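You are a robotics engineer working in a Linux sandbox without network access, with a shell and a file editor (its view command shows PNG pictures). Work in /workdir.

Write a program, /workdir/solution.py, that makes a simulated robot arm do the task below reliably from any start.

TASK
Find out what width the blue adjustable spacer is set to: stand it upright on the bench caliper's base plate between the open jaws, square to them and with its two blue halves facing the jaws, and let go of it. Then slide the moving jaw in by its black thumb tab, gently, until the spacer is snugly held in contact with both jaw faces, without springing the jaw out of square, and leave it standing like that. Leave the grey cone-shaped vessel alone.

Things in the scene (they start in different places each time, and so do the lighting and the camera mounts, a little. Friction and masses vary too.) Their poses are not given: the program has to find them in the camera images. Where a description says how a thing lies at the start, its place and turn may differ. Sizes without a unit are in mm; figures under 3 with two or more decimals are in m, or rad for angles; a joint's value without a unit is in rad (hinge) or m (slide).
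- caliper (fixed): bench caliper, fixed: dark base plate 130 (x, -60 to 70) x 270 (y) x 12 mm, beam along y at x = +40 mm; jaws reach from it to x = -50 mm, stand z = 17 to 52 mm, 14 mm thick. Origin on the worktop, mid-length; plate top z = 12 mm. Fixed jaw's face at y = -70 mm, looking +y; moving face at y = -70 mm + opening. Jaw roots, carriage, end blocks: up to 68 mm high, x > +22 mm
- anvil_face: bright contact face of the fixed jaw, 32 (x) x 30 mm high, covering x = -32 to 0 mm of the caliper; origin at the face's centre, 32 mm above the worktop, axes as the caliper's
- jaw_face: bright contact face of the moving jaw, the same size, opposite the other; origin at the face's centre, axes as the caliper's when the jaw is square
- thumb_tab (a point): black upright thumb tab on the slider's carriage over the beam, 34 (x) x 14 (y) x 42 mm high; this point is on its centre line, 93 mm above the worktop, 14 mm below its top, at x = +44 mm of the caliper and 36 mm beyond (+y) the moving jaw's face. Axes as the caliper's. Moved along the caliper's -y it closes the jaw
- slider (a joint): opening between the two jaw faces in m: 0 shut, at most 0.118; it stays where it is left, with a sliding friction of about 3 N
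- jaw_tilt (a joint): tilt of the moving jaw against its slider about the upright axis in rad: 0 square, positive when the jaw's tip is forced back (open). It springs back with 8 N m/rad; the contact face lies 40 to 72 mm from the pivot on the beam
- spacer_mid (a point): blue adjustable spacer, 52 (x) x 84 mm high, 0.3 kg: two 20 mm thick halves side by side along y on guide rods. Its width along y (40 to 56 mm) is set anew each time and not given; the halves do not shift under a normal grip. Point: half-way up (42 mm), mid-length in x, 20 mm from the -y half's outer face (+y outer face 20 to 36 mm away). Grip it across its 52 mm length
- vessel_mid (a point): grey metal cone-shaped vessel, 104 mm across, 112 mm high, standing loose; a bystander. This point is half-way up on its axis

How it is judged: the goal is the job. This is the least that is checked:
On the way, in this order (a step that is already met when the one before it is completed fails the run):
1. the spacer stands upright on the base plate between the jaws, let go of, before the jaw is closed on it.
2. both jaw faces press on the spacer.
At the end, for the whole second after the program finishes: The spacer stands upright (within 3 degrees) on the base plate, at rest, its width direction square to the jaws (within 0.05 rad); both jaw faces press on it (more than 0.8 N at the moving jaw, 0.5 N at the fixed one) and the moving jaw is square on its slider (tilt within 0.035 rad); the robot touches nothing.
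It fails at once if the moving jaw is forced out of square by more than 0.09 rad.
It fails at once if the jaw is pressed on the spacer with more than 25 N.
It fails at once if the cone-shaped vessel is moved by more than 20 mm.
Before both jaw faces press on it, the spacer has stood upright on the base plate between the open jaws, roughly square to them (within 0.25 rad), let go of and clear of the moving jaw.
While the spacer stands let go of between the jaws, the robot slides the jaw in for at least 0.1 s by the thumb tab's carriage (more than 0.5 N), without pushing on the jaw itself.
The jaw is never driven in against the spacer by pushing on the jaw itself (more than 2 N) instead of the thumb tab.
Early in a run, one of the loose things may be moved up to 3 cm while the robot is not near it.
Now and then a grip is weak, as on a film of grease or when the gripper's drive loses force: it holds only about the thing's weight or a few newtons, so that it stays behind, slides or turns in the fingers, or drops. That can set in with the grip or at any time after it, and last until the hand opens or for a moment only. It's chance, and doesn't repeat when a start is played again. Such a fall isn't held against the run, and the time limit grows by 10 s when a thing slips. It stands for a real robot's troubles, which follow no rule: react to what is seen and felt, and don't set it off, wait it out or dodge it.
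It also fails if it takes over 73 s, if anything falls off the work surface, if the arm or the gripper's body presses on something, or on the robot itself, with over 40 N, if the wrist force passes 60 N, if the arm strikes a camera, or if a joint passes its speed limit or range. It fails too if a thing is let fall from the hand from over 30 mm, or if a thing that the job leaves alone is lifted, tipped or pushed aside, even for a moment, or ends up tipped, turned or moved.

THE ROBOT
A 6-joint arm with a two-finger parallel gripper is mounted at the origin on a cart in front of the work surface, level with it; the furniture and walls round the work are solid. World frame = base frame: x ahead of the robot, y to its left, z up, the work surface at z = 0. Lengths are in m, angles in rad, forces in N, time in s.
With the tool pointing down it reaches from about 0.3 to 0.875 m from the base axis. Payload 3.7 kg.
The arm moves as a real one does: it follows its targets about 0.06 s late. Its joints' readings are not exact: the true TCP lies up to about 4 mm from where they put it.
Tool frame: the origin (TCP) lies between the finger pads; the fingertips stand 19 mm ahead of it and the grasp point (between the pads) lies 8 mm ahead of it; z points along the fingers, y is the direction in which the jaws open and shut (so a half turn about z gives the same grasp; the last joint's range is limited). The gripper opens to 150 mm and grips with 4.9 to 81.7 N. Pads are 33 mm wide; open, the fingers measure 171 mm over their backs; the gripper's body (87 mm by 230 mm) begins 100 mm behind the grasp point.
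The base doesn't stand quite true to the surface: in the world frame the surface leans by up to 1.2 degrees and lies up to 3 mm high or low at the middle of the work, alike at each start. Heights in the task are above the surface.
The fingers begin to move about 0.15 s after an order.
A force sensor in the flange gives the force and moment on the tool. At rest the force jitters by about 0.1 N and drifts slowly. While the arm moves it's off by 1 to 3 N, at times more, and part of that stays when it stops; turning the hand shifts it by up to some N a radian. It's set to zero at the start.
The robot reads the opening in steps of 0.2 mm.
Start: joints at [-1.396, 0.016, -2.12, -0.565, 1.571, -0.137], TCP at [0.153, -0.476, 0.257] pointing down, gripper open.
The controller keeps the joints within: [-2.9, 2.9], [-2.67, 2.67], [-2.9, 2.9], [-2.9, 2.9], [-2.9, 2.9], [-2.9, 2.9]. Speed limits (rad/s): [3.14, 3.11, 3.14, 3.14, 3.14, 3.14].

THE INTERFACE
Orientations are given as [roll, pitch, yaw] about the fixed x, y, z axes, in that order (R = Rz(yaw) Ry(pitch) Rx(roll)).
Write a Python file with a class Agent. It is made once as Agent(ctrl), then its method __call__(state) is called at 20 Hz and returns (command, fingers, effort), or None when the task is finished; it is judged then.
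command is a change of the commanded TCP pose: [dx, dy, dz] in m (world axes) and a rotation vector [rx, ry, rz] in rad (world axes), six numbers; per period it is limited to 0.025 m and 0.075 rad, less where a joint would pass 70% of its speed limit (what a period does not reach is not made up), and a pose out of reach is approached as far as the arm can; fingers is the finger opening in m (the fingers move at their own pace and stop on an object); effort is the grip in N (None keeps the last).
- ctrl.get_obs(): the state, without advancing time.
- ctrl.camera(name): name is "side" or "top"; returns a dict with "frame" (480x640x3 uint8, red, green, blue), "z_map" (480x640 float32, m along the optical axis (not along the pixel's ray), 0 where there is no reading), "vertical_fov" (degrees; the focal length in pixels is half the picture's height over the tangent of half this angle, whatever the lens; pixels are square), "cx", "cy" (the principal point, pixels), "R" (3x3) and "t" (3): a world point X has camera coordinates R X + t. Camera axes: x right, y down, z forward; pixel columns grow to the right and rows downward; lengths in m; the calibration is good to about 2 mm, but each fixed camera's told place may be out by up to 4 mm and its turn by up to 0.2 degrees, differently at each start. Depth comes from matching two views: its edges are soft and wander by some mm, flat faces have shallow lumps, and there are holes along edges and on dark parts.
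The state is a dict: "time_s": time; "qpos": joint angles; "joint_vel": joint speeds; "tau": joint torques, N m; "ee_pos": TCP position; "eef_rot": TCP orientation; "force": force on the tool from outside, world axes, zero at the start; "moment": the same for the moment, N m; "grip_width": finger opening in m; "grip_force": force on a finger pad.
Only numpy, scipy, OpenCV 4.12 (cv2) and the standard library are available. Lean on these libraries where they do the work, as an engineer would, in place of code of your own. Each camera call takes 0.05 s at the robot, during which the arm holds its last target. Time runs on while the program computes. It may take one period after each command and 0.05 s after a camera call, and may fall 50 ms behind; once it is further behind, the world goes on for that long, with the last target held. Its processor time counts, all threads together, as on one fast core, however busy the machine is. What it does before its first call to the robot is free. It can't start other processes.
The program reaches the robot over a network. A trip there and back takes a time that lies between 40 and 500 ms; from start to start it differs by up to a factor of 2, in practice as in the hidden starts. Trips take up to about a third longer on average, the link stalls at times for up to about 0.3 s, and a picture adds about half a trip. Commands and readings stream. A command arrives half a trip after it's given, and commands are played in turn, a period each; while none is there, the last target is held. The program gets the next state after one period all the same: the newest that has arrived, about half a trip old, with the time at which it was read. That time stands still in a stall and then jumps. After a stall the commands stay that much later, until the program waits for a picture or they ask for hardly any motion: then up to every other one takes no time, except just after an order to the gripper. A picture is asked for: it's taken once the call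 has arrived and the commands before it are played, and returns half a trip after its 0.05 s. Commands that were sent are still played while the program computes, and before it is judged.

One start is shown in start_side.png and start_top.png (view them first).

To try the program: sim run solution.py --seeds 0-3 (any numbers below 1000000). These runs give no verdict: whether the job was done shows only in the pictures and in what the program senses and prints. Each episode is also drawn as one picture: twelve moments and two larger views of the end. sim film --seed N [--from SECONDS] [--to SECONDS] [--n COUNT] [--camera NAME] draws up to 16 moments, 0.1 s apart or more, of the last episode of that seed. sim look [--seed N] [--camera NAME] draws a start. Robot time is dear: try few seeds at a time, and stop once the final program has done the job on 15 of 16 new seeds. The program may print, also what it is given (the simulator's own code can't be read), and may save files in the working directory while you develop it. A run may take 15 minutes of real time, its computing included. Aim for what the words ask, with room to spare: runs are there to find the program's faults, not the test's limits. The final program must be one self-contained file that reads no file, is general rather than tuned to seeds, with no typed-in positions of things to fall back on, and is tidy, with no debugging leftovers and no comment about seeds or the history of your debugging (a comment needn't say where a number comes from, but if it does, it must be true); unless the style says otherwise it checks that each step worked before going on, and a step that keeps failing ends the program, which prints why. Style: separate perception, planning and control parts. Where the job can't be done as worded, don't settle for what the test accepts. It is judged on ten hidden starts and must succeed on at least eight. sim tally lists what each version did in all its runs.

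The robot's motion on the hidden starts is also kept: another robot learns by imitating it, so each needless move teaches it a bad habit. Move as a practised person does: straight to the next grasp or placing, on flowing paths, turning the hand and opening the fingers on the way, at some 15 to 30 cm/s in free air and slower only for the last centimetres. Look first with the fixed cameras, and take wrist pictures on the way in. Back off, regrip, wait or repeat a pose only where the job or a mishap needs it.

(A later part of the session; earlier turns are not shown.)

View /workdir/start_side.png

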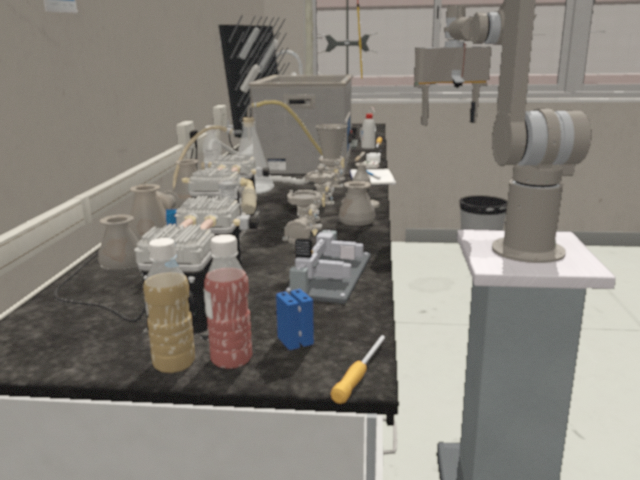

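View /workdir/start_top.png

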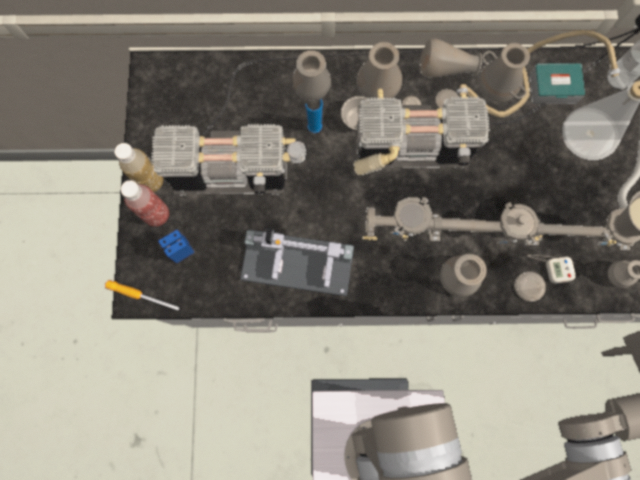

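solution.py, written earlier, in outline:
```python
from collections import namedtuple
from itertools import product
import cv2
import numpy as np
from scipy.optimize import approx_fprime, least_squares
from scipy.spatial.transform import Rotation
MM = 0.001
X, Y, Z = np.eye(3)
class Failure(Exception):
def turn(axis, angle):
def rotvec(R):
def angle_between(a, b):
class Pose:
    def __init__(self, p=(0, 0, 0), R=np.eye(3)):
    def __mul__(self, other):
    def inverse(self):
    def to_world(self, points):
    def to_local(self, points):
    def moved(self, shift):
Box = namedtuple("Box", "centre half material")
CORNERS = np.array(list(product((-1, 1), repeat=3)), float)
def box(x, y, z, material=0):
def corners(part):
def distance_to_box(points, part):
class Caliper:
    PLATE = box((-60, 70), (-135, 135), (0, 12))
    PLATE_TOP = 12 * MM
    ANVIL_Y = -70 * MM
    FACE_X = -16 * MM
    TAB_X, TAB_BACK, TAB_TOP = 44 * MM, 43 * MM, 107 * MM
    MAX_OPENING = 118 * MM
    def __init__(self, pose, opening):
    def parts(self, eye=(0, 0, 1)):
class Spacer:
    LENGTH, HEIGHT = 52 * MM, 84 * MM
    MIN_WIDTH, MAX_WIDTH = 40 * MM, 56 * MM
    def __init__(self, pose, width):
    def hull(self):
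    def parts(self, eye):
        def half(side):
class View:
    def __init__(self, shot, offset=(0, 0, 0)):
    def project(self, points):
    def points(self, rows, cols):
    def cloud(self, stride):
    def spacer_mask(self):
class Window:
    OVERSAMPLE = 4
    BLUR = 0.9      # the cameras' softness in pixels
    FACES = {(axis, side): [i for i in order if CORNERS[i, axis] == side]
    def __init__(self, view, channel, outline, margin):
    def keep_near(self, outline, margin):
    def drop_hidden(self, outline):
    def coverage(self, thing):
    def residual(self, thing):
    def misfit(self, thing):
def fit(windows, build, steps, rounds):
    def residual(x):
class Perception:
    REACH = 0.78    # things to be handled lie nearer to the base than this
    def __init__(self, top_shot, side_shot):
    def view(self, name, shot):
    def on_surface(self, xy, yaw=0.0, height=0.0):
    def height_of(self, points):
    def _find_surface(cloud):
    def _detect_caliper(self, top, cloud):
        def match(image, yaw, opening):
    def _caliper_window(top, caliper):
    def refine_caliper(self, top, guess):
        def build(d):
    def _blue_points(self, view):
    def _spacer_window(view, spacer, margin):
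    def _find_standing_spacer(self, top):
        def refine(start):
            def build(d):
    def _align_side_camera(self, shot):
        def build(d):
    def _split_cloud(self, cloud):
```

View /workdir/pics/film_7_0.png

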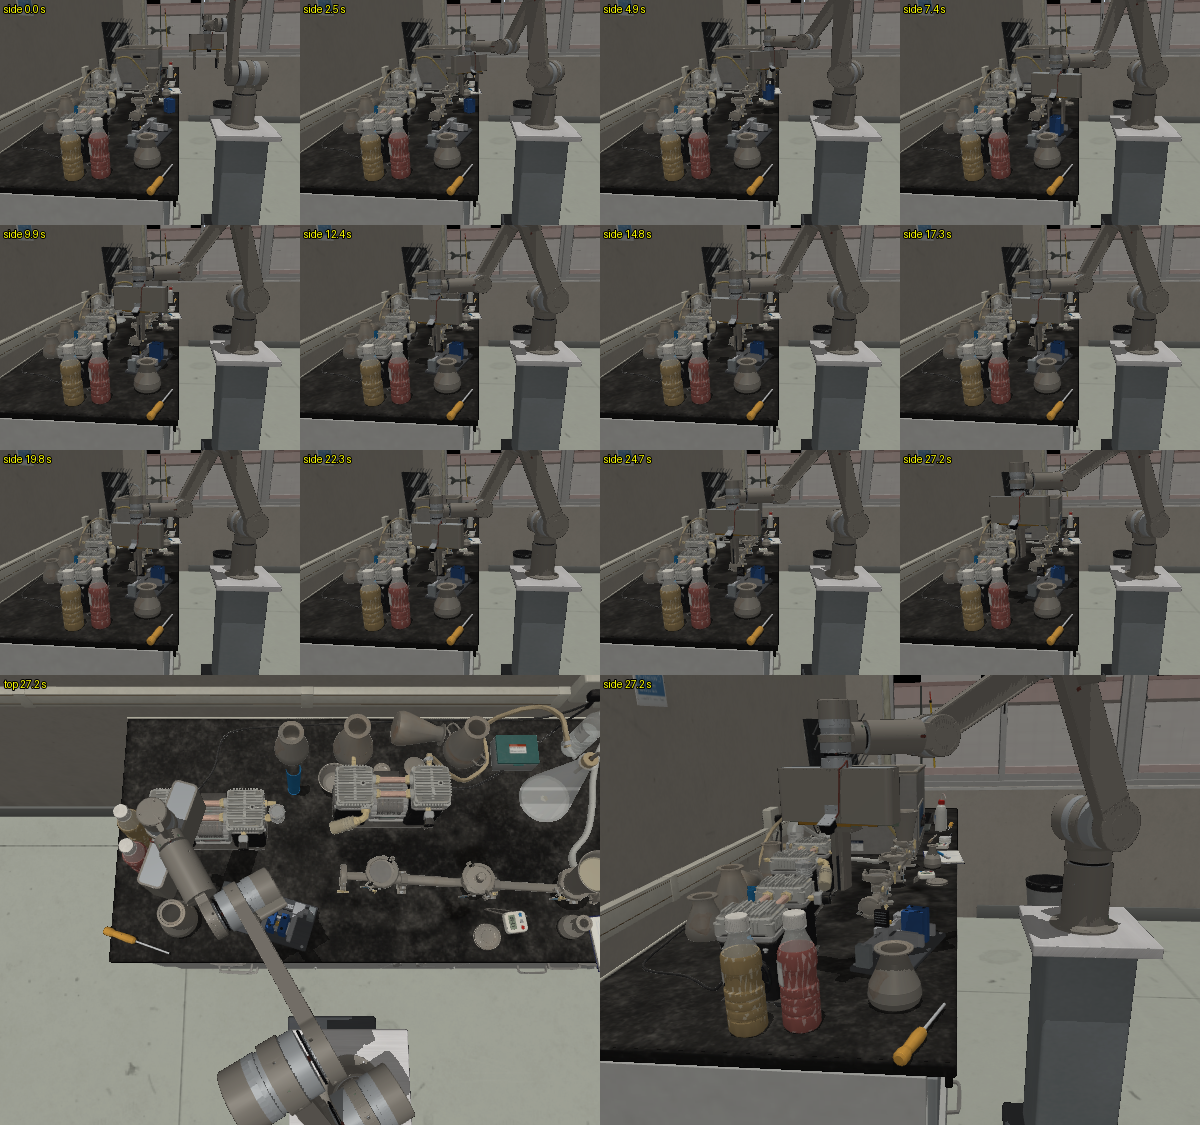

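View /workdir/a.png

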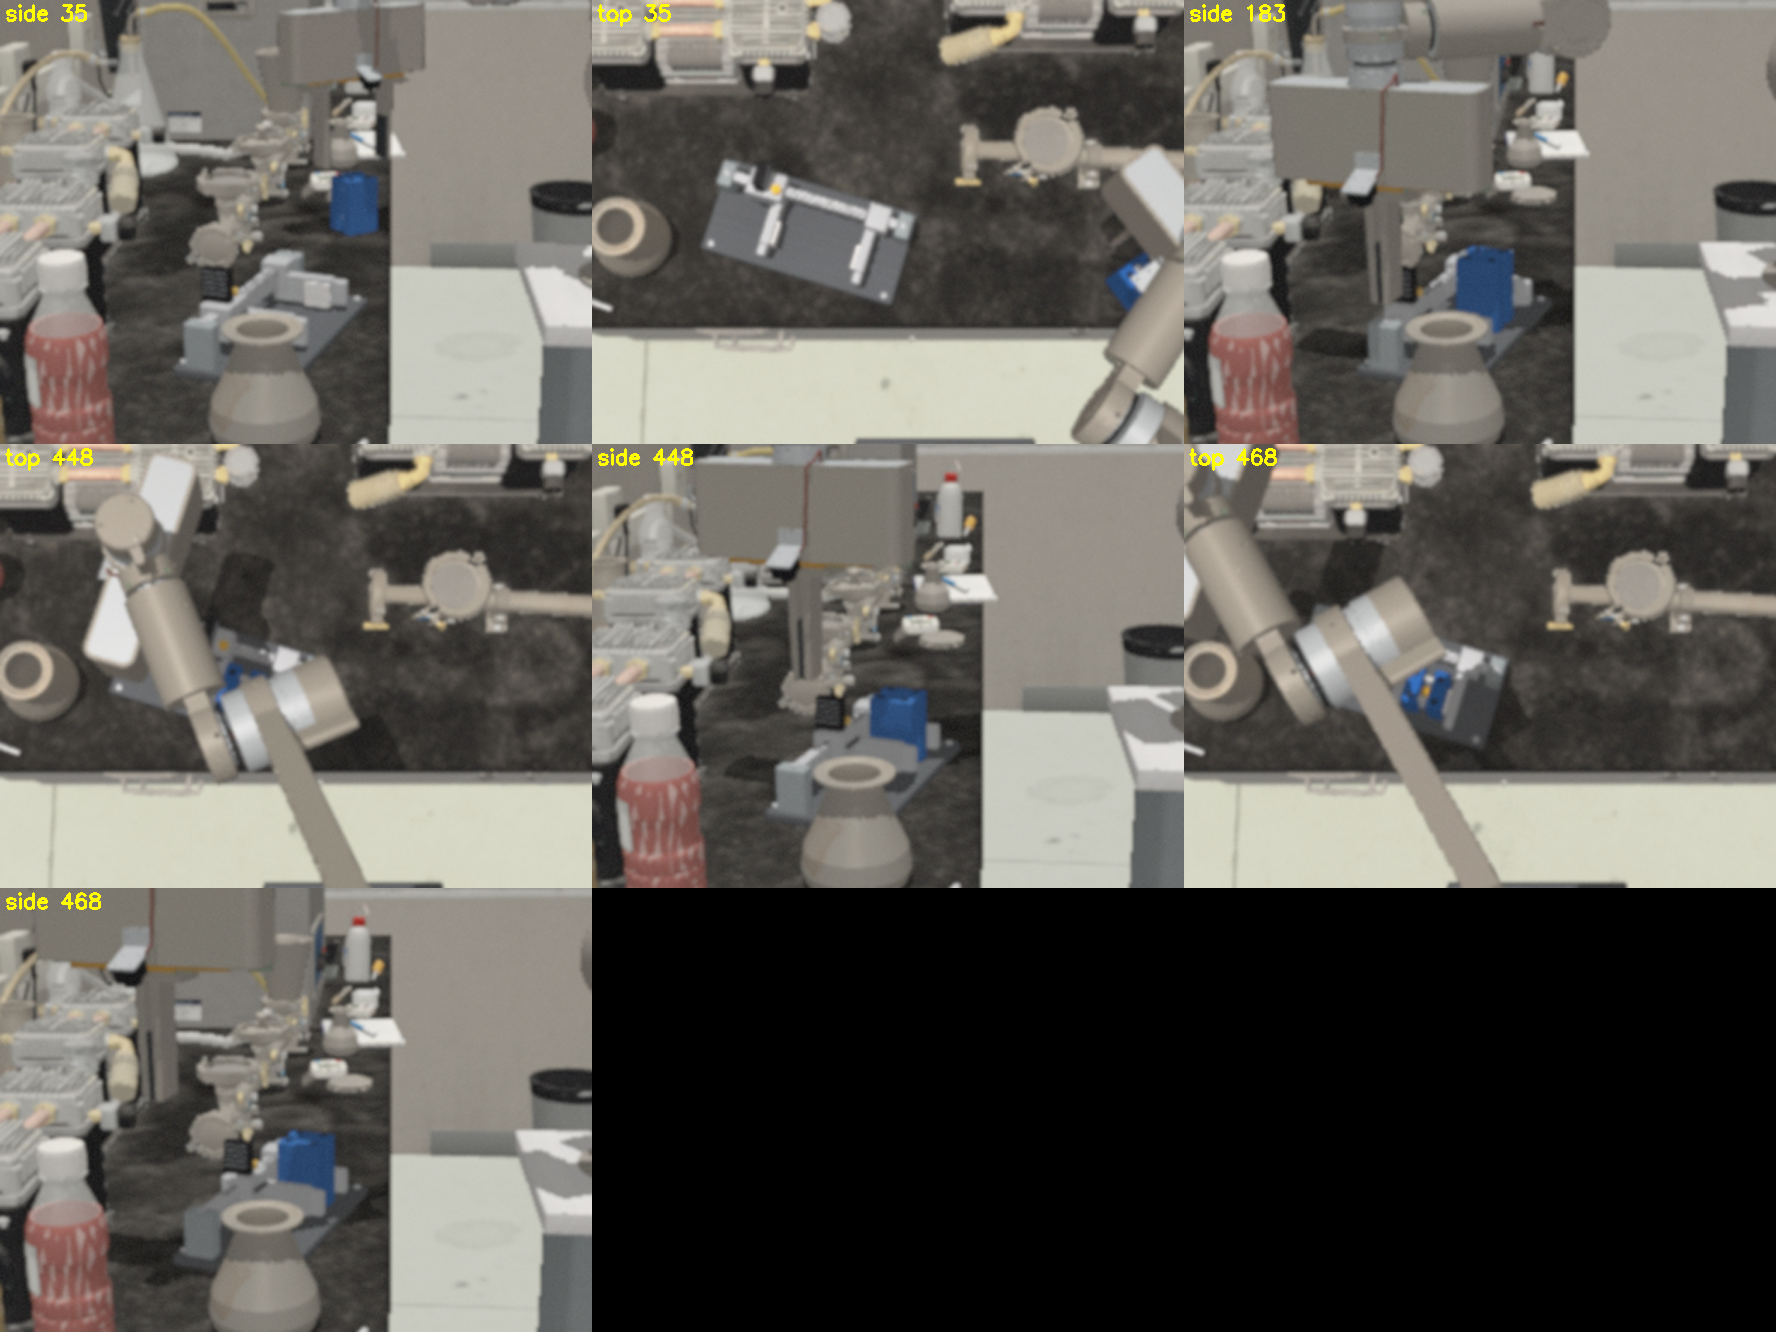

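```bash
cd /workdir; cat > t5.py <<'E'
from solution import *
import pickle,glob
L=pickle.load(open(sorted(glob.glob('logs/*.pkl'))[-1],'rb'));sh=L['shots']
S=Perception(sh[0][2],sh[1][2]);C=S.caliper
print(C.opening,S.refine_caliper(S.view('top',sh[3][2]),C).opening)
e=Spacer(C.pose*Pose([-.016,-.043,.054]),S.spacer.width)
for k in (4,6,7,8):
    v=S.view(sh[k][0],sh[k][2]);f=S.track_spacer(v,e);print(sh[k][:2],f and (C.pose.to_local(f.pose.p)*1e3,rotvec(C.pose.R.T@f.pose.R)))
out=[]
for k in (3,7):
  v=S.view('top',sh[k][2]);col=[]
  for z in (.05,.096):
    x,y=np.mgrid[90:-70:-1/3,150:-150:-1/3]/1000
    im=cv2.remap(v.rgb,v.project(C.pose.to_world(np.dstack([x,y,x*0+z]))).astype('f4'),None,cv2.INTER_CUBIC)
    for j in range(0,900,30): im[::6,j]=(255,0,0) if (j%150==0) else (0,160,0)
    col.append(im)
  out.append(np.vstack(col))
cv2.imwrite('a.png',np.hstack(out)[...,::-1])
for i in range(196,310,1):
    s=L['rows'][i][1];p=C.pose.to_local(s['ee_pos'])*1e3
    if i<226 or i%6==0: print(i,s['time_s'],p.round(1),((s['force']-L['rows'][190][1]['force'])@C.pose.R).round(1),s['grip_force'],s['eef_rot'].round(3))
E
python3 t5.py
```

View /workdir/a.png

```text
0.10343541648641091 0.1034330482230174
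('side', 183) (array([-14.74298157, -28.28934843,  54.        ]), array([7.98277822e-19, 3.74122863e-19, 8.49260347e-02]))
('side', 448) None
('top', 468) (array([-13.06303964, -45.0684229 ,  54.        ]), array([9.85849297e-19, 1.80623356e-20, 2.87930345e-02]))
('side', 468) None
196 11.225 [ 44.3 105.3 106. ] [0.1 0.7 0. ] 0.0 [ 3.138 -0.01  -1.864]
197 11.275 [ 44.1 103.2 105.9] [-0.8  0.1  0. ] 0.0 [ 3.138 -0.01  -1.864]
198 11.325 [ 43.9 100.8 105.6] [-0.6 -0.2 -0.4] 0.0 [ 3.137 -0.011 -1.864]
199 11.3667 [ 43.9  98.8 105.5] [-0.3 -0.  -0.1] 0.0 [ 3.137 -0.011 -1.864]
200 11.425 [ 43.9  96.4 105.4] [ 0.5 -0.1 -1. ] 0.0 [ 3.137 -0.011 -1.865]
201 11.475 [ 44.   94.5 105.4] [ 0.3  0.5 -1.3] 0.0 [ 3.137 -0.011 -1.865]
202 11.5167 [ 44.   93.1 105.5] [ 1.2  4.1 -2.6] 1.5728667848904365 [ 3.137 -0.011 -1.865]
203 11.575 [ 44.   90.9 105.4] [ 1.3  3.7 -1.8] 1.5863470971709237 [ 3.136 -0.01  -1.865]
204 11.6167 [ 44.   89.3 105.4] [ 0.6  3.5 -1.6] 1.6217733694883174 [ 3.136 -0.01  -1.865]
205 11.675 [ 44.   87.  105.4] [ 1.3  2.9 -1.5] 1.6215186040101304 [ 3.136 -0.01  -1.865]
206 11.7167 [ 44.   85.3 105.4] [ 1.6  3.4 -1.5] 1.6283391391878466 [ 3.136 -0.01  -1.865]
207 11.775 [ 44.   82.9 105.4] [ 1.1  3.5 -0.9] 1.6219631725027028 [ 3.136 -0.01  -1.865]
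208 11.8167 [ 44.   81.2 105.4] [ 0.7  3.4 -1.2] 1.622133273360049 [ 3.136 -0.01  -1.865]
209 11.8667 [ 44.   79.1 105.4] [-0.   3.3 -1. ] 1.6207293532756761 [ 3.136 -0.01  -1.865]
210 11.925 [ 44.   76.8 105.4] [ 0.9  3.5 -0.3] 1.6204325167371536 [ 3.136 -0.011 -1.865]
211 11.975 [ 44.   74.7 105.4] [ 0.7  3.2 -0.7] 1.620220144658937 [ 3.136 -0.011 -1.865]
212 12.025 [ 44.   72.7 105.4] [ 0.2  3.  -0.7] 1.6198364129103737 [ 3.136 -0.011 -1.865]
213 12.0667 [ 44.   71.  105.4] [ 0.4  3.5 -0.2] 1.6203531751587263 [ 3.136 -0.011 -1.865]
214 12.125 [ 44.   68.7 105.4] [0.3 3.6 0.3] 1.619763047195164 [ 3.136 -0.011 -1.865]
215 12.175 [ 44.   66.7 105.3] [-0.3  3.6 -0. ] 1.620182488279056 [ 3.136 -0.011 -1.865]
216 12.2167 [ 44.   65.  105.3] [-0.7  3.6  0.8] 1.6197179275943085 [ 3.136 -0.011 -1.865]
217 12.275 [ 44.   62.7 105.3] [-1.4  4.1  0.8] 1.6199861528907888 [ 3.136 -0.011 -1.865]
218 12.3167 [ 44.   61.  105.3] [-0.9  4.2  0.8] 1.6190237715622402 [ 3.136 -0.011 -1.865]
219 12.3667 [ 44.   59.  105.3] [-1.1  4.1  1.2] 1.619140336378706 [ 3.136 -0.011 -1.865]
220 12.425 [ 44.   56.7 105.3] [-1.5  4.   1.1] 1.6032643471493169 [ 3.136 -0.011 -1.865]
221 12.4667 [ 44.   55.2 105.3] [-1.4  4.6  1.1] 1.8829151892716922 [ 3.136 -0.011 -1.865]
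222 12.525 [ 44.   53.7 105.3] [-1.1  4.2  1.3] 1.7928926677362256 [ 3.136 -0.011 -1.865]
223 12.5667 [ 44.   53.3 105.3] [-1.2  4.4  1.4] 1.7885168981945299 [ 3.136 -0.011 -1.865]
224 12.625 [ 44.   53.2 105.3] [-1.6  4.3  1.8] 1.8186526223595934 [ 3.136 -0.011 -1.865]
225 12.6667 [ 44.   53.2 105.3] [-1.9  4.2  1.8] 1.8434807941127929 [ 3.136 -0.011 -1.865]
228 12.8167 [ 44.   52.8 105.3] [-1.7  4.5  2.1] 1.8624676738970436 [ 3.137 -0.011 -1.864]
234 13.1167 [ 44.   51.4 105.3] [-2.2  4.3  3.2] 1.8471995230255445 [ 3.136 -0.011 -1.865]
240 13.4167 [ 44.1  50.1 105.2] [-2.7  4.2  3.2] 1.854705213751231 [ 3.136 -0.011 -1.865]
246 13.725 [ 44.1  48.8 105.2] [-2.6  3.8  2.8] 1.849596800875588 [ 3.137 -0.012 -1.865]
252 14.025 [ 44.1  47.6 105.2] [-2.5  4.2  2.8] 1.8548280242396231 [ 3.137 -0.012 -1.865]
258 14.325 [ 44.1  46.4 105.2] [-2.3  4.4  2.6] 1.8537371737704689 [ 3.137 -0.012 -1.865]
264 14.625 [ 44.1  45.2 105.2] [-2.1  3.7  2.3] 1.8536524916987673 [ 3.136 -0.012 -1.865]
270 14.9167 [ 44.1  44.1 105.2] [-1.6  3.8  2.1] 1.8533983497820827 [ 3.137 -0.012 -1.865]
276 15.2167 [ 44.1  42.9 105.2] [-1.9  4.   2.2] 1.8534270060376912 [ 3.136 -0.012 -1.865]
282 15.5167 [ 44.1  41.7 105.2] [-2.1  3.5  2.1] 1.8529064837082387 [ 3.136 -0.012 -1.865]
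288 15.8167 [ 44.1  40.5 105.2] [-1.6  4.1  1.9] 1.853023750779812 [ 3.136 -0.012 -1.865]
294 16.1167 [ 44.1  39.4 105.2] [-1.5  5.4  1. ] 2.3416535821058915 [ 3.136 -0.011 -1.865]
300 16.4 [ 44.   38.7 105.3] [-0.3  7.9 -1.6] 3.795060444138096 [ 3.136 -0.011 -1.864]
306 16.725 [ 44.   38.  105.3] [ 1.6 11.  -4.4] 5.071183140281947 [ 3.136 -0.01  -1.864]
```

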